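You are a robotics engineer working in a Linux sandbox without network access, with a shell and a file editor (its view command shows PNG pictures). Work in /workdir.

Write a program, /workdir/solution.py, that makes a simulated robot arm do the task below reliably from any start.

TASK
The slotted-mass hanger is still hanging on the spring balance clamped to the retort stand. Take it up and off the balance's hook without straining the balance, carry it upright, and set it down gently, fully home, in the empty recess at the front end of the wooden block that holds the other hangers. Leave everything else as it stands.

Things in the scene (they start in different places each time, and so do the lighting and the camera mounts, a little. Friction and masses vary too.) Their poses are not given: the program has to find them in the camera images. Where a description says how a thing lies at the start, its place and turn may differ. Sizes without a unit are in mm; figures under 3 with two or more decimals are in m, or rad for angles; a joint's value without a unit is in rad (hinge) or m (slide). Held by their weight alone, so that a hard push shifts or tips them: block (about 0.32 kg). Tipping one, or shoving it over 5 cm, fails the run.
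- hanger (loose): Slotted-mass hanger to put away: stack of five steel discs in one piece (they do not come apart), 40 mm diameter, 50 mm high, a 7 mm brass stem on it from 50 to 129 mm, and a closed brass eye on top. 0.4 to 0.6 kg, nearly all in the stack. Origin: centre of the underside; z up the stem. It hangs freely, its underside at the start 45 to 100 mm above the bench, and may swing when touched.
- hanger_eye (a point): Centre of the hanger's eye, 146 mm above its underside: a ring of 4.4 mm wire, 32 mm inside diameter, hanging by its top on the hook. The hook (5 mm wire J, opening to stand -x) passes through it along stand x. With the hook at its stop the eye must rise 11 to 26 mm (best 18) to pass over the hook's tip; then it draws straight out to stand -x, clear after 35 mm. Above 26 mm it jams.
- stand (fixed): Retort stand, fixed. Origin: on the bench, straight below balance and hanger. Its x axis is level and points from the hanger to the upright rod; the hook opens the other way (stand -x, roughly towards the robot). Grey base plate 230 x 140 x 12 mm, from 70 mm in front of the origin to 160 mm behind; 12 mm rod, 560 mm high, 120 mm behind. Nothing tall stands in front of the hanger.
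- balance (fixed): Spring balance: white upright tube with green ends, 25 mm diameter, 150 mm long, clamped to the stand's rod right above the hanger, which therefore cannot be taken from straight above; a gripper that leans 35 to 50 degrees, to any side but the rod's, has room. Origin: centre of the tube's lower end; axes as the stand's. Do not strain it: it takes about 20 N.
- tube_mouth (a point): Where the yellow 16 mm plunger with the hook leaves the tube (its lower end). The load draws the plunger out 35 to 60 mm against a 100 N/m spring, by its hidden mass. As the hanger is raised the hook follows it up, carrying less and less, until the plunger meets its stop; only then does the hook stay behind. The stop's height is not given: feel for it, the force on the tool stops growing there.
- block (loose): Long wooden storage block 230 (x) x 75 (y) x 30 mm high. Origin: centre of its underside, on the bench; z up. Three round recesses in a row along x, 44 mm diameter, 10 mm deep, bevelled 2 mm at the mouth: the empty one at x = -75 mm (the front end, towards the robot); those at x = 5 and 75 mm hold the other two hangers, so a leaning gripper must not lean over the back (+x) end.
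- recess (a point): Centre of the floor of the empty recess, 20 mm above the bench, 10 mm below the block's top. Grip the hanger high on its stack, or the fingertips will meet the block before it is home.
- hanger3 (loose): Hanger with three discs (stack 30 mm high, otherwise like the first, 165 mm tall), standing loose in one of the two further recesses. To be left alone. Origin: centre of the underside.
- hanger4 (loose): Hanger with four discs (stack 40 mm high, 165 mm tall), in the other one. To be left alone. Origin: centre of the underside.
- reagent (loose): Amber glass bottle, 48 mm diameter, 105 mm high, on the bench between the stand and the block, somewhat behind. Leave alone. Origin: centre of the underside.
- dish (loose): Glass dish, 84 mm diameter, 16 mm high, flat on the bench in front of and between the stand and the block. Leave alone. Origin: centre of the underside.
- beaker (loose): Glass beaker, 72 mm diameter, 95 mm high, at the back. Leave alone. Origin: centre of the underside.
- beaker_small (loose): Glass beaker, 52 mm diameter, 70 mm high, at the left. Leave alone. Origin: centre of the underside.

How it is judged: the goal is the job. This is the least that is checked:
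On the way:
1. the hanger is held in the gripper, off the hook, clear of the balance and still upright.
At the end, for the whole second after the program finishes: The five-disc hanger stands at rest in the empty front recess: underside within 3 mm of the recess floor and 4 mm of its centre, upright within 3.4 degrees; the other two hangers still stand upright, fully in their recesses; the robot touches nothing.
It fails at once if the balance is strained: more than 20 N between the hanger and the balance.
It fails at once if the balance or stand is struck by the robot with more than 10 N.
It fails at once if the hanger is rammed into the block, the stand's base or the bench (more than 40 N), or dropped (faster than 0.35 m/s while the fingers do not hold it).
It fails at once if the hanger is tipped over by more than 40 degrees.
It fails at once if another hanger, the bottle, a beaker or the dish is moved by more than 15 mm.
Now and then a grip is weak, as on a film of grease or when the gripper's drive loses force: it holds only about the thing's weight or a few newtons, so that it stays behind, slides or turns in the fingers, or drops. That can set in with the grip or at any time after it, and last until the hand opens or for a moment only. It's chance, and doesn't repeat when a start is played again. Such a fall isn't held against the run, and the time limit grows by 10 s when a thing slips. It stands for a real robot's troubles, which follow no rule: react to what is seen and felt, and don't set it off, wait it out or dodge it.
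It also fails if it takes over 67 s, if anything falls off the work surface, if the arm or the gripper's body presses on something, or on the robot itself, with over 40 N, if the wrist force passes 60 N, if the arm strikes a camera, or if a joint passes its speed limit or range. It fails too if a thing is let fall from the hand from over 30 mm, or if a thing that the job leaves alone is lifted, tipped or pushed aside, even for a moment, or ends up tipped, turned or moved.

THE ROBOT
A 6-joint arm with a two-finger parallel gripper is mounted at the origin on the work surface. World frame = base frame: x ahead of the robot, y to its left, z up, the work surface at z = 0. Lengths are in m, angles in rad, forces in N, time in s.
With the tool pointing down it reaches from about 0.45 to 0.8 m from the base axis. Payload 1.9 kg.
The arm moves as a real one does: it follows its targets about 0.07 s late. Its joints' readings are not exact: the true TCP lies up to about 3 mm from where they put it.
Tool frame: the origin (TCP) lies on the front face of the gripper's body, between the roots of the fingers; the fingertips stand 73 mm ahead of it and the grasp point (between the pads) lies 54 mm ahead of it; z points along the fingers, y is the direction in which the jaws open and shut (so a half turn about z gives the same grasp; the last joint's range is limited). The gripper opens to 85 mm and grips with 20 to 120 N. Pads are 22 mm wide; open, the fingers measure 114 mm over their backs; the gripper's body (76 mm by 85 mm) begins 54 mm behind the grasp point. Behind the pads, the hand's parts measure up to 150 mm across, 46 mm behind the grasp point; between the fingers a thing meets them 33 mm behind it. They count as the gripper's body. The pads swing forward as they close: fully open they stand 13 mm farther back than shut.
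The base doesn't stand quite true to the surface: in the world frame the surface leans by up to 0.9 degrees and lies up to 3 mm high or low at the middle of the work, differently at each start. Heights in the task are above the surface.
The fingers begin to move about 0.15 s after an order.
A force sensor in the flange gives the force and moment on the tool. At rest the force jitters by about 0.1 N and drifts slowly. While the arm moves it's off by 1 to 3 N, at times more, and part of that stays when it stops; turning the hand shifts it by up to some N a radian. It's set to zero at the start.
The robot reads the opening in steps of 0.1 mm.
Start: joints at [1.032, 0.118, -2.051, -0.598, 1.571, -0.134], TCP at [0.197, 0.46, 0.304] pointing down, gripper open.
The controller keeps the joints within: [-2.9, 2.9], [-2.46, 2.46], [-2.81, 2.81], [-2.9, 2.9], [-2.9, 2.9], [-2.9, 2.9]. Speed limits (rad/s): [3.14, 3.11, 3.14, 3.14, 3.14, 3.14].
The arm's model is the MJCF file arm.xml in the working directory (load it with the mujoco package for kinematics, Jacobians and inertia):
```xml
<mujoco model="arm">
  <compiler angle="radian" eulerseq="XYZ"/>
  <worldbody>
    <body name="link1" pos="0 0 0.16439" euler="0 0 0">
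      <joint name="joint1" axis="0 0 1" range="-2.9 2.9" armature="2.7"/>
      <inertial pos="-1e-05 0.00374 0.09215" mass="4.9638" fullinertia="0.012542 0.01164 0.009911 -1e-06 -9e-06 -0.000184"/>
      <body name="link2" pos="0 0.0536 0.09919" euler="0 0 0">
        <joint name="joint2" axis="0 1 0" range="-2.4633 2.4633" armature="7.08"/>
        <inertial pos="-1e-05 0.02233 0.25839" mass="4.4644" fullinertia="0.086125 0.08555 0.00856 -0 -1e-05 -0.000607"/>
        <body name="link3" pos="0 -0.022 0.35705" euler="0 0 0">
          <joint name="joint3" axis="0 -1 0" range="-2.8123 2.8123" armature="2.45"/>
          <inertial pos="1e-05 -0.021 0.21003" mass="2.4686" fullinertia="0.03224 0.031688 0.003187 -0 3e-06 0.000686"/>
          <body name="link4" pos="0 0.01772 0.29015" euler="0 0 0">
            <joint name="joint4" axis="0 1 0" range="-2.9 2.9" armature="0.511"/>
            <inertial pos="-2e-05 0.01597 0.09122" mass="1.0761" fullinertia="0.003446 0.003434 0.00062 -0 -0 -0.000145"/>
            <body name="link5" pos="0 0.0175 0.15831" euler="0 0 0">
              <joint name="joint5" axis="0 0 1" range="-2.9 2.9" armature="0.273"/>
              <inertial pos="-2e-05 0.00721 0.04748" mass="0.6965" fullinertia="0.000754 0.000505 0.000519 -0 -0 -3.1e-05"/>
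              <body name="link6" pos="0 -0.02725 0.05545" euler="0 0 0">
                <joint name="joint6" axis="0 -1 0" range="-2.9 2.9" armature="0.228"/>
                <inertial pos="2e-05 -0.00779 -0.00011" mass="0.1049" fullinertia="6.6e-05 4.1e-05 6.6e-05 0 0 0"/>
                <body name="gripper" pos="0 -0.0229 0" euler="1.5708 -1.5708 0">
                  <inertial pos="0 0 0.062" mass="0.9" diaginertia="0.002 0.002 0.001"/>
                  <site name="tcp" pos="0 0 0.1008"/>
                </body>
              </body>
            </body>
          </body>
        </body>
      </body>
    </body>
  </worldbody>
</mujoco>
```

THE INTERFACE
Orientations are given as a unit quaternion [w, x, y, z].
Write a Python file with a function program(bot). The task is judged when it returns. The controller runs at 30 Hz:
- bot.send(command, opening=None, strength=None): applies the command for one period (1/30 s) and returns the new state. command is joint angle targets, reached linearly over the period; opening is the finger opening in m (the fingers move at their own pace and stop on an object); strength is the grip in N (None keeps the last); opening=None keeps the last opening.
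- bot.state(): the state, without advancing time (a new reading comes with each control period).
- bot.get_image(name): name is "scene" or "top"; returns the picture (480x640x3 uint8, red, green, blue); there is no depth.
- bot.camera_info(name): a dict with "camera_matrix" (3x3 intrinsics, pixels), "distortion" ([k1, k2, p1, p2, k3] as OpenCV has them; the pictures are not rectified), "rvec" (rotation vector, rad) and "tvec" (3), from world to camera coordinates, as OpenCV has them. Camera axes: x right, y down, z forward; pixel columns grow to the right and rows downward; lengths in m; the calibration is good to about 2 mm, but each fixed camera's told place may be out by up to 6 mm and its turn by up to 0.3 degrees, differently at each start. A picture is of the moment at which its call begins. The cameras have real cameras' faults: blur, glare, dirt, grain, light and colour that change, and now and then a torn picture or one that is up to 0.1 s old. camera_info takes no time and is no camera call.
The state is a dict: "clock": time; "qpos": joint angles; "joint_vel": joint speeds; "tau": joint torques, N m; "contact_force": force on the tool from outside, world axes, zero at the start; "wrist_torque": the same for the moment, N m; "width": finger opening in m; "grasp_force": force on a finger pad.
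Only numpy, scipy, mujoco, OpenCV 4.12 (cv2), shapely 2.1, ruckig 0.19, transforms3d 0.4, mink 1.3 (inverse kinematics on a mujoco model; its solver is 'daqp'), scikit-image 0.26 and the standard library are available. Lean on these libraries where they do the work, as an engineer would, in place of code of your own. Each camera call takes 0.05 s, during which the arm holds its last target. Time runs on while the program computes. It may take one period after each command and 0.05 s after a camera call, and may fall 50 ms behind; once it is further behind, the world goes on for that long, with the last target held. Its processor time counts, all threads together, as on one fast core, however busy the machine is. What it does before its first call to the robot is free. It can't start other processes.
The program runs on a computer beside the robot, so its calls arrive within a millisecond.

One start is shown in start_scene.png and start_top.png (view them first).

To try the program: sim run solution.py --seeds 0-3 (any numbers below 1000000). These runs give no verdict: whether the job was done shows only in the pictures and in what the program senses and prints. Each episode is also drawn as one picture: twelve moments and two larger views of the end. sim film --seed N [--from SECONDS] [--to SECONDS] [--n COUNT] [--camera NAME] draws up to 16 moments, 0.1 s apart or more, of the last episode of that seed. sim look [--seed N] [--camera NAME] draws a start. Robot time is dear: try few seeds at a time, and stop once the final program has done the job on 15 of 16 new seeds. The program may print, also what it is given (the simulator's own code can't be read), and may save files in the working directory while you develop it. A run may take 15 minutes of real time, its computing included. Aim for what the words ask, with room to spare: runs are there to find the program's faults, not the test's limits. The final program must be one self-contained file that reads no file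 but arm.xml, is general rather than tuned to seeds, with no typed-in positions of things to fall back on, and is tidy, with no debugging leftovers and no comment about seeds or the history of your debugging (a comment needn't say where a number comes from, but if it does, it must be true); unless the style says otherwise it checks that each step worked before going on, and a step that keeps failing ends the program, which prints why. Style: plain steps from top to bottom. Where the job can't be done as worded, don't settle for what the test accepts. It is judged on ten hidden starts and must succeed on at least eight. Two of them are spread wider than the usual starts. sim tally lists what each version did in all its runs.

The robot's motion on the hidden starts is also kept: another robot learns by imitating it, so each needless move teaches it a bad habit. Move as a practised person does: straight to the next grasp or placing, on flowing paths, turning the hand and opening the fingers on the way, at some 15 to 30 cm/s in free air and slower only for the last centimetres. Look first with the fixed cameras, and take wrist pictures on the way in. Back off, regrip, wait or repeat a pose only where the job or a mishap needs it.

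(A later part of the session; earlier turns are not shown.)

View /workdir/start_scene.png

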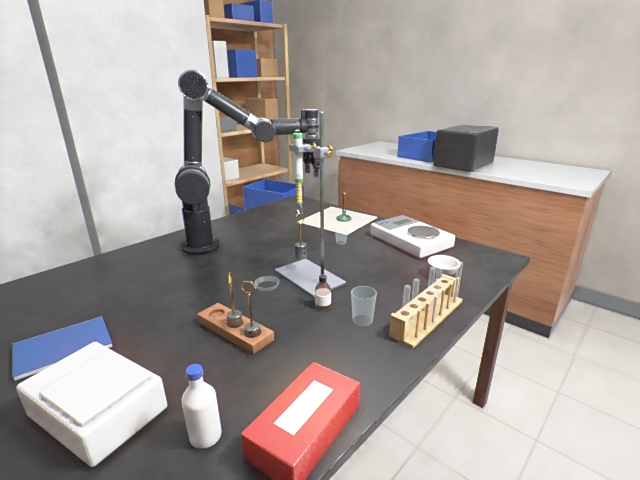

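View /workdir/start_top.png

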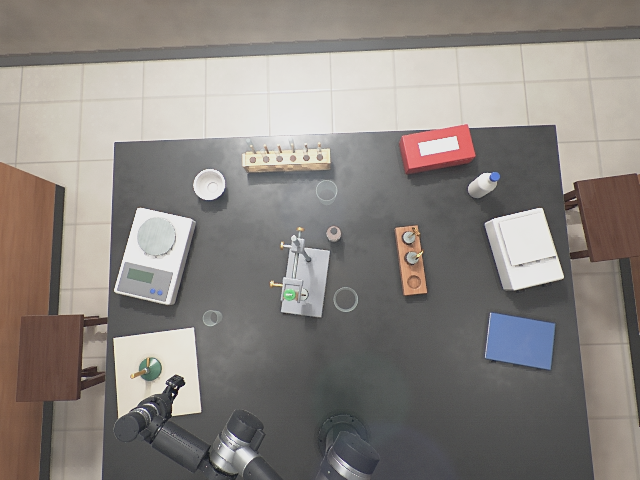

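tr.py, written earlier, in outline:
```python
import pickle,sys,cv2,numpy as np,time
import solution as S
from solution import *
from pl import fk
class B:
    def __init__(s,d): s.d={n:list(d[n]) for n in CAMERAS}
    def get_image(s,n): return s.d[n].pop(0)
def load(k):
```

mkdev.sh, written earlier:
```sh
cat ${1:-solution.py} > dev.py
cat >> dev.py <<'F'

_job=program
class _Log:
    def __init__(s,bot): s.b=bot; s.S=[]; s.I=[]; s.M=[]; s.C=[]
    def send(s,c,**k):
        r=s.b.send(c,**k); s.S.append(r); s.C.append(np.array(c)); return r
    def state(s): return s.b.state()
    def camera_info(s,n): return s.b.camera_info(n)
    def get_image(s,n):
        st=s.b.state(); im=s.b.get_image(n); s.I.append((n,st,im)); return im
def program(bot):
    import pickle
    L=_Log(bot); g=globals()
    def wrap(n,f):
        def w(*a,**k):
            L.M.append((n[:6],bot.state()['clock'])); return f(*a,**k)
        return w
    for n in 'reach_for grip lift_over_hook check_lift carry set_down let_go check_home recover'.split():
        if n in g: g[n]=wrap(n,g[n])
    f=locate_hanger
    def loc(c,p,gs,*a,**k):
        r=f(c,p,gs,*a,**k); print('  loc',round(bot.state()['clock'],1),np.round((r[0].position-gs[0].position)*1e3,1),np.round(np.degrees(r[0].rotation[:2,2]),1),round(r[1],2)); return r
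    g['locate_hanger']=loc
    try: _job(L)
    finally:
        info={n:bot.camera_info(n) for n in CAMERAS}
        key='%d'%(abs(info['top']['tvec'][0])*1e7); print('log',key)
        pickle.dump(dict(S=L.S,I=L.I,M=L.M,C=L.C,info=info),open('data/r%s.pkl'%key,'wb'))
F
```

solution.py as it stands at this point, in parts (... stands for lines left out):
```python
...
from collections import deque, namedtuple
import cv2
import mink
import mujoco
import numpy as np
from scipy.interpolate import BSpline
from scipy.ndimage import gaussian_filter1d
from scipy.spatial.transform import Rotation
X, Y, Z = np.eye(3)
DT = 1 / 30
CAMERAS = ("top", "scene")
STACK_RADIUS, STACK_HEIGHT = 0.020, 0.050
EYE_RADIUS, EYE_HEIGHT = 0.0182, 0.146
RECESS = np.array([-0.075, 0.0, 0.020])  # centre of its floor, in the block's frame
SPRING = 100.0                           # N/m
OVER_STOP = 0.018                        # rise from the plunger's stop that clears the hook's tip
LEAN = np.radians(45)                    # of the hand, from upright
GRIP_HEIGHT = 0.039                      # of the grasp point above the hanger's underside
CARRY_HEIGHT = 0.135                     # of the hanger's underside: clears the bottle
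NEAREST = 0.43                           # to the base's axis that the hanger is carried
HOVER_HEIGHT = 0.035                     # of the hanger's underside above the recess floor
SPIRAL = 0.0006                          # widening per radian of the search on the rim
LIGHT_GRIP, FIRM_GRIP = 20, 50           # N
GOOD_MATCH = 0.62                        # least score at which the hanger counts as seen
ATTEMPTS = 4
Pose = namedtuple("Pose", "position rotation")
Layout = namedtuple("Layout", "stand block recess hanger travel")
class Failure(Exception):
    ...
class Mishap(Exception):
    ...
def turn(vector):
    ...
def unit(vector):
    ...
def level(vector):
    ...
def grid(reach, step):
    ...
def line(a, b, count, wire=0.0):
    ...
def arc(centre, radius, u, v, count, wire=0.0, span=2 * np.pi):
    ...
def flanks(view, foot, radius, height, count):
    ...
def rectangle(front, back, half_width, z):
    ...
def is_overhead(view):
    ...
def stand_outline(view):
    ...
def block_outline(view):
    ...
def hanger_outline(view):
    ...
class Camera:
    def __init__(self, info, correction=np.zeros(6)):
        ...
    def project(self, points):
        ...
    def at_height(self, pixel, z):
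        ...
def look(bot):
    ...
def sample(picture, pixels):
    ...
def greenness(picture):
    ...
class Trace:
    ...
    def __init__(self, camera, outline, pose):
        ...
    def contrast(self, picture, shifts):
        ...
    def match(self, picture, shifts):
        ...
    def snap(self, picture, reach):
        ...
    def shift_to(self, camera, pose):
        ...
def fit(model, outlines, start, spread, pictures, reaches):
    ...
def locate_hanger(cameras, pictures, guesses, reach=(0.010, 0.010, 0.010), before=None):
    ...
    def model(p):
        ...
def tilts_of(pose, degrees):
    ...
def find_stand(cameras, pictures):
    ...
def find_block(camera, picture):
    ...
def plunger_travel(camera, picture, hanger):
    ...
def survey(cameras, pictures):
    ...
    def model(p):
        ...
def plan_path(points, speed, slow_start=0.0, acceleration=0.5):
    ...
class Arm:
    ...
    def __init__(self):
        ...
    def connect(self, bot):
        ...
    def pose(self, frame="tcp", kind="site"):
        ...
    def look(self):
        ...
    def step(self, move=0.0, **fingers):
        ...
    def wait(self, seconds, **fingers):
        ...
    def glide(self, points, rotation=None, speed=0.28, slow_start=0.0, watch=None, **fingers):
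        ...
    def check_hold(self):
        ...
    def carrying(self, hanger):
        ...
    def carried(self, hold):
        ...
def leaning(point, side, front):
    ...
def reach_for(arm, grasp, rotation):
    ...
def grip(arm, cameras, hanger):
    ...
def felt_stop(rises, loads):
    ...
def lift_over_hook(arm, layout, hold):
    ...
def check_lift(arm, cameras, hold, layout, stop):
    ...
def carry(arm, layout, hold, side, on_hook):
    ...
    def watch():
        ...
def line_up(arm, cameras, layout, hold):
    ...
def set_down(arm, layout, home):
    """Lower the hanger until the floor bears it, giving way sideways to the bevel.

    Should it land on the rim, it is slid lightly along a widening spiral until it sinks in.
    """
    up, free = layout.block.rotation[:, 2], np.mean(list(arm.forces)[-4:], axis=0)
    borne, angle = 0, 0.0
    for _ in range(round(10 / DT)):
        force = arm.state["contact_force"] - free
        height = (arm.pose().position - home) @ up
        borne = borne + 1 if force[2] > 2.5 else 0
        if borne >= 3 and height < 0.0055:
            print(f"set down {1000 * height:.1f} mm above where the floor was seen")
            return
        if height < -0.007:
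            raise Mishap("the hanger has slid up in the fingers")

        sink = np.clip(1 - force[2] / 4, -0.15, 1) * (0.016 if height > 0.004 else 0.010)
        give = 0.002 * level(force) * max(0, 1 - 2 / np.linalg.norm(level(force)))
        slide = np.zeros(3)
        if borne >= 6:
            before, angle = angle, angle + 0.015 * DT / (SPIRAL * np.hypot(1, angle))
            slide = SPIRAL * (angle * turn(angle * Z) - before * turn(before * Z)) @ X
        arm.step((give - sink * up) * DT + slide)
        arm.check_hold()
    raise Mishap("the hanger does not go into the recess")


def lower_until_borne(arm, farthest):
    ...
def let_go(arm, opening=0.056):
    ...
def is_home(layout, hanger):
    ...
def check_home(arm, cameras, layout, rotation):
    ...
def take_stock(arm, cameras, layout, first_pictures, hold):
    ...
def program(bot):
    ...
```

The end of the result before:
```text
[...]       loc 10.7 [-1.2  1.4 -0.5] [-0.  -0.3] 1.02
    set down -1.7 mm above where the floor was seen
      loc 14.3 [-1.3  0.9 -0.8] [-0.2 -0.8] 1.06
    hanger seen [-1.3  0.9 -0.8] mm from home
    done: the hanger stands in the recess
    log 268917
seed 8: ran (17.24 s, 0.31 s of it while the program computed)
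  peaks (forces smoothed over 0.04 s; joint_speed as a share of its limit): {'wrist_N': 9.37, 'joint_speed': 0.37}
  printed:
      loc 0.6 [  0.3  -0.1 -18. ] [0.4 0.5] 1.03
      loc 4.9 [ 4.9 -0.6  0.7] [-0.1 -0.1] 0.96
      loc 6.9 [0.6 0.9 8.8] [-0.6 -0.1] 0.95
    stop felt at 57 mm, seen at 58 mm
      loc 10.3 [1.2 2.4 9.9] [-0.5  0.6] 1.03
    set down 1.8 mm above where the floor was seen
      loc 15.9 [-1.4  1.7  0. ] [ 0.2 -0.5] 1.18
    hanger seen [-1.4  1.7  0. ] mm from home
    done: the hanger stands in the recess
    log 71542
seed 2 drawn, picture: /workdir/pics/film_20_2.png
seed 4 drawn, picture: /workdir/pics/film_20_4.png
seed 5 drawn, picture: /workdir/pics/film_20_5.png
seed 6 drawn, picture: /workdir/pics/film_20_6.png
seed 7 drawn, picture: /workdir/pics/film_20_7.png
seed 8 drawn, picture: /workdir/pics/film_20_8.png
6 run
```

```bash
cd /workdir; python pl.py 71542 268917; python tr.py 71542 268917
```

View /workdir/pics/p.png

View /workdir/pics/t.png

```text
71542 4.8 [ 4.5 -1.7  2. ] [0.1 0. ] 0.95 [ -7.4 462.5  34.1]
71542 6.8 [ 5.4 -1.1 -0.4] [-0.  0.] 0.94 [ -9.6 465.4 106.8]
71542 10.2 [ 4.  -0.8  3.1] [0.5 0.2] 1.03 [ 0.5  2.5 38.2]
71542 15.8 [-1.8  1.6 -0. ] [ 0.5 -0.4] 1.17 [-1.8  1.6 -0. ]
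268917 5.2 [ 0.8  0.8 -0.5] [-0.7 -0.3] 0.92 [ 120.6 -488.    39.9]
268917 7.0 [ 1.2  1.2 -0.7] [-0.9 -0.4] 1.01 [ 121.5 -489.2  104.9]
268917 10.5 [-1.6  2.9 -8.8] [ 0.3 -0.7] 1.04 [-1.8  1.4 27.7]
268917 14.1 [-1.5  0.9 -0.8] [ 0.  -0.9] 1.07 [-1.5  0.9 -0.8]
```

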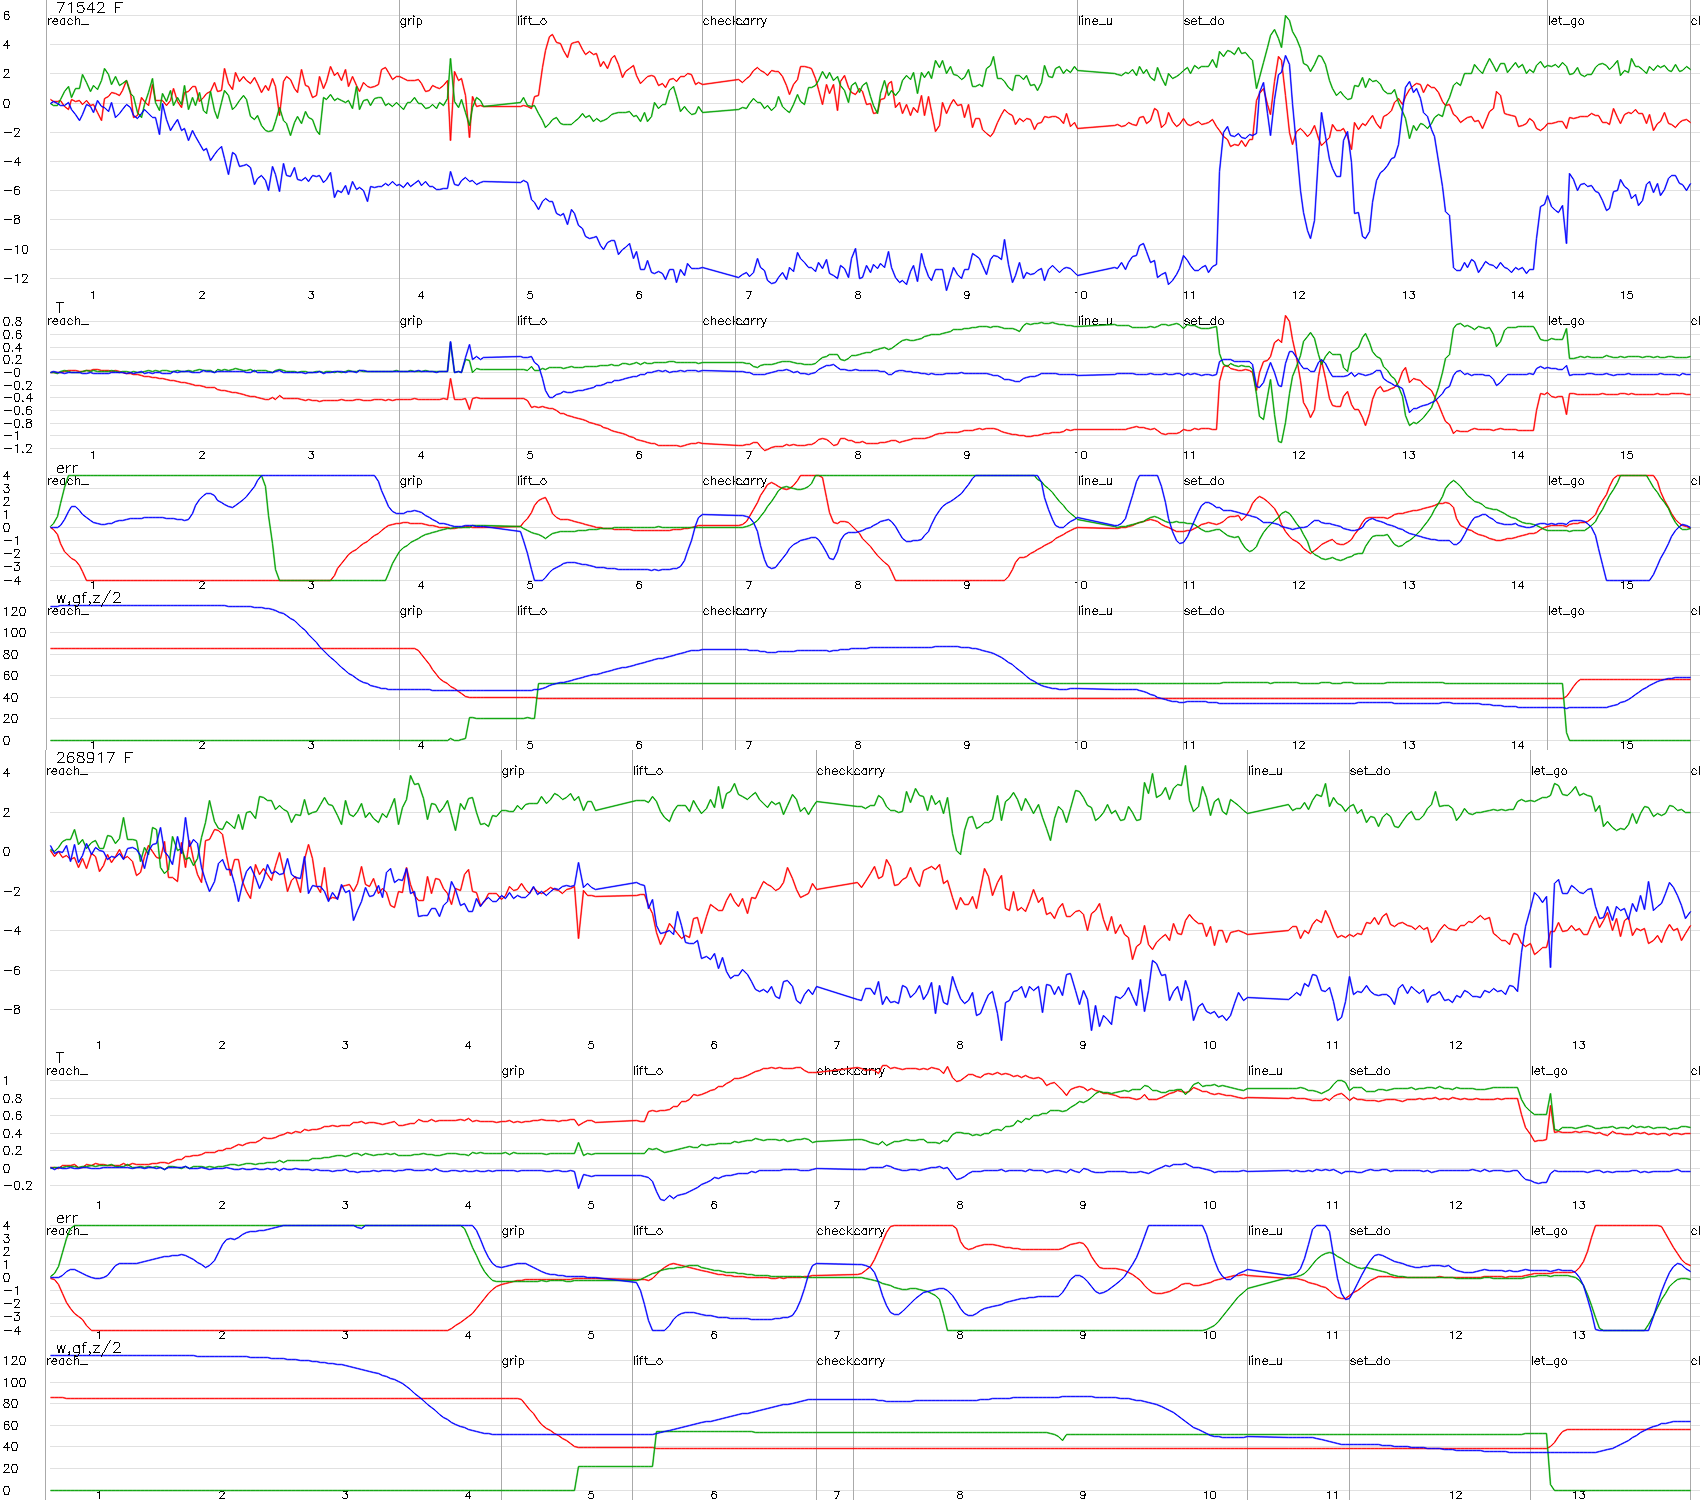

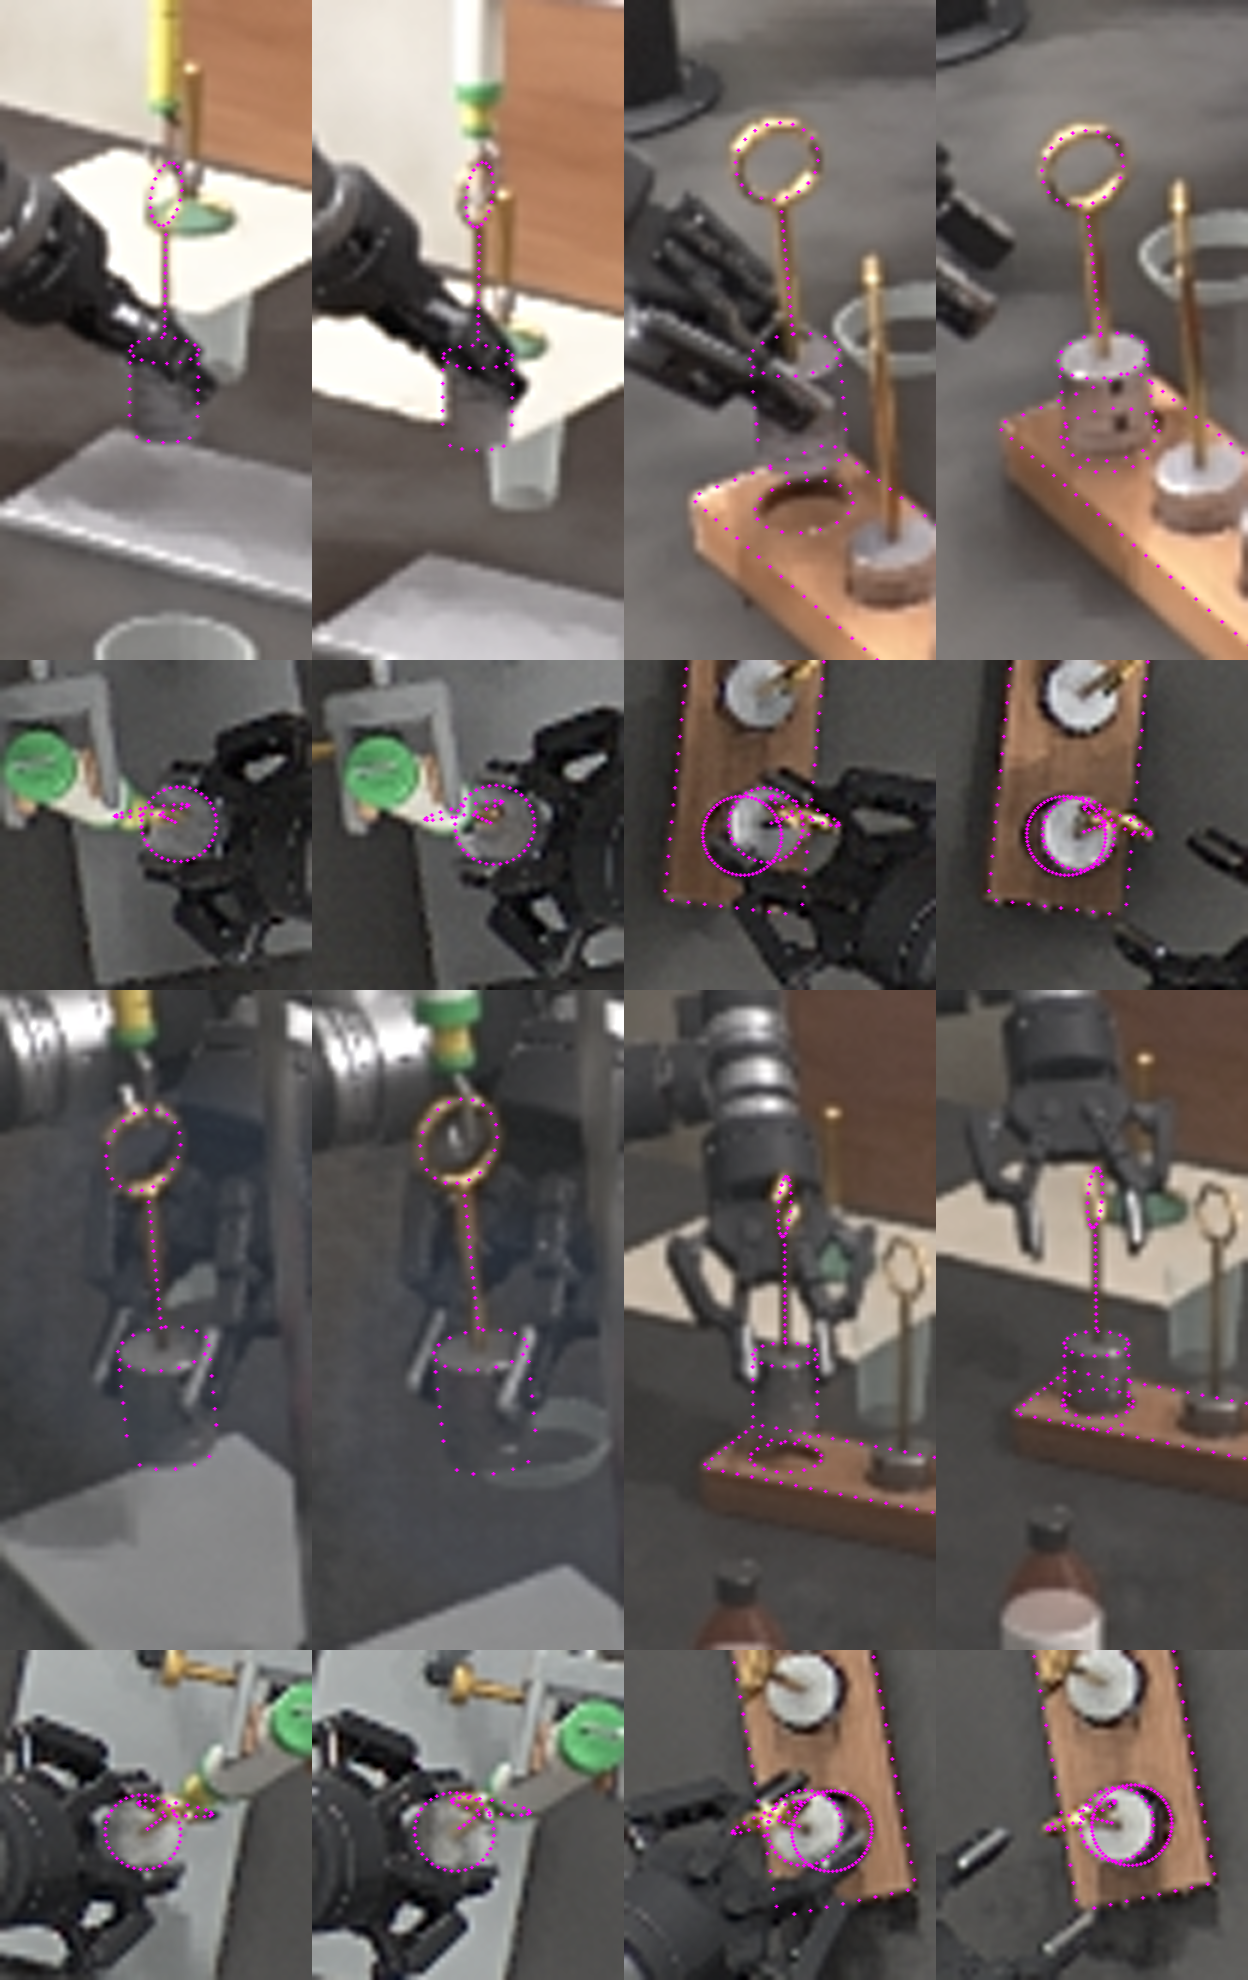

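```bash
cd /workdir; python - <<'E'
s=open('solution.py').read()
a=s.index("    borne, angle = 0, 0.0");b=s.index('    raise Mishap("the hanger does not go into')
s=s[:a]+'''    lowest, borne, angle = np.inf, 0.0, 0.0
    for _ in range(round(10 / DT)):
        force = arm.state["contact_force"] - free
        height = (arm.pose().position - home) @ up
        if height < lowest - 0.0007:
            lowest, borne = height, 0.0
        if force[2] > 2.5:
            borne += DT
        if force[2] > 2.5 and borne > 0.09 and height < 0.0055:
            print(f"set down {1000 * height:.1f} mm above where the floor was seen")
            return
        if height < -0.007:
            raise Mishap("the hanger has slid up in the fingers")

        sink = np.clip(1 - force[2] / 4, -0.15, 1) * (0.015 if height > 0.004 else 0.010) * DT
        push = np.linalg.norm(level(force))
        if borne > 0.6:
            before, angle = angle, angle + 0.015 * DT / (SPIRAL * np.hypot(1, angle))
            slide = SPIRAL * (angle * turn(angle * Z) - before * turn(before * Z)) @ X
        else:
            ignored = 0.7 if force[2] > 2.5 and height > 0.0055 else 2.0
            slide = 0.008 * DT * np.clip(push - ignored, 0, 1) * level(force) / push
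        arm.step(slide - sink * up)
        arm.check_hold()
'''+s[b:]
open('solution.py','w').write(s)
E
cat > inj.sh <<'E'
# usage: inj.sh mark delay duration
sh mkdev.sh
cat >> dev.py <<F
_send=_Log.send
def _s(s,c,**k):
    t=[x for n,x in s.M if n=='$1']; now=s.b.state()['clock']
    if t and t[0]+$2<now<t[0]+$2+$3: k['opening']=0.042; s.re=True
    elif getattr(s,'re',0): s.re=False; k.setdefault('opening',0.0)
    return _send(s,c,**k)
_Log.send=_s
F
E
sh inj.sh lift_o 0.6 0.5; sim run dev.py --seeds 8; sh inj.sh carry 1.5 0.25; sim run dev.py --seeds 9-10
```

```text
seed 8: ran (23.04 s, 0.31 s of it while the program computed)
  peaks (forces smoothed over 0.04 s; joint_speed as a share of its limit): {'wrist_N': 6.78, 'joint_speed': 0.37}
  printed:
      loc 0.6 [  0.3  -0.1 -18. ] [0.4 0.5] 1.03
      loc 4.9 [ 4.9 -0.6  0.7] [-0.1 -0.1] 0.96
      loc 6.1 [ 0.2 -6.9  2.2] [-0.8 -0.2] 0.8
    stop felt at 20 mm, seen at 58 mm
    at 6.1 s the hanger stayed behind
      loc 6.7 [ 1.4 -3.1 11.3] [0.2 0.3] 0.87
      loc 9.1 [-0.3 -0.3 -0.8] [0.9 0.4] 0.96
      loc 9.4 [ 1.1 -0.4 -1.1] [0.6 0.3] 0.96
      loc 11.7 [ 4.7 -0.   0.4] [-0.1 -0.1] 0.97
      loc 13.6 [0.8 0.2 9.8] [-0.4 -0.3] 0.99
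    stop felt at 57 mm, seen at 58 mm
      loc 17.1 [ 1.1  2.3 10.1] [-0.4  0.4] 1.02
    set down 1.7 mm above where the floor was seen
      loc 21.7 [ 2.1 -3.7  0.1] [ 0.2 -0.3] 1.21
    hanger seen [ 2.1 -3.7  0.1] mm from home
    done: the hanger stands in the recess
    log 71542
seed 8 drawn, picture: /workdir/pics/film_21_8.png
1 run
seed 9: ran (1.9 s, 0.3 s of it while the program computed)
  peaks (forces smoothed over 0.04 s; joint_speed as a share of its limit): {'wrist_N': 0.02, 'joint_speed': 0.0}
  printed:
    stopped: the block is not to be seen
    log 440216
seed 10: ran (22.23 s, 1.47 s of it while the program computed)
  peaks (forces smoothed over 0.04 s; joint_speed as a share of its limit): {'wrist_N': 5.53, 'joint_speed': 0.54}
  printed:
      loc 0.6 [ 0.8 -0.8 -2.4] [ 0.3 -0.1] 1.15
      loc 5.0 [ 4.7 -0.5  0.6] [-0.6 -0.2] 1.08
      loc 6.7 [ 0.7  0.  10.5] [-1.3 -0.4] 1.09
    stop felt at 44 mm, seen at 42 mm
    at 8.7 s the stack is not between the fingers
      loc 11.1 [ 3.3  7.7 16. ] [ 0.2 -0.2] 0.24
      loc 11.9 [-14.   99.4 -13. ] [ 0.8 -0.4] 1.39
      loc 12.2 [-10.1   3.3  -1.6] [ 0.8 -0.3] 1.38
      loc 14.9 [5.5 0.1 1.6] [ 0.8 -0.7] 1.19
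      loc 17.5 [-1.7  3.   4.9] [-0.  -0.1] 1.05
    set down 0.9 mm above where the floor was seen
      loc 20.9 [ 0.3 -1.1  0.6] [ 1.  -0.7] 1.17
    hanger seen [ 0.3 -1.1  0.6] mm from home
    done: the hanger stands in the recess
    log 2726
seed 10 drawn, picture: /workdir/pics/film_23_10.png
2 run
```

```bash
cd /workdir; python pl.py 71542 2726; python - <<'E'
from tr import *
d,G=load('440216');cv2.imwrite('pics/t.png',cv2.resize(np.hstack([G[0]['top'][0],G[0]['scene'][0]])[...,::-1],None,fx=1.4,fy=1.4))
E
```

View /workdir/pics/t.png

View /workdir/pics/p.png

View /workdir/pics/film_23_10.png

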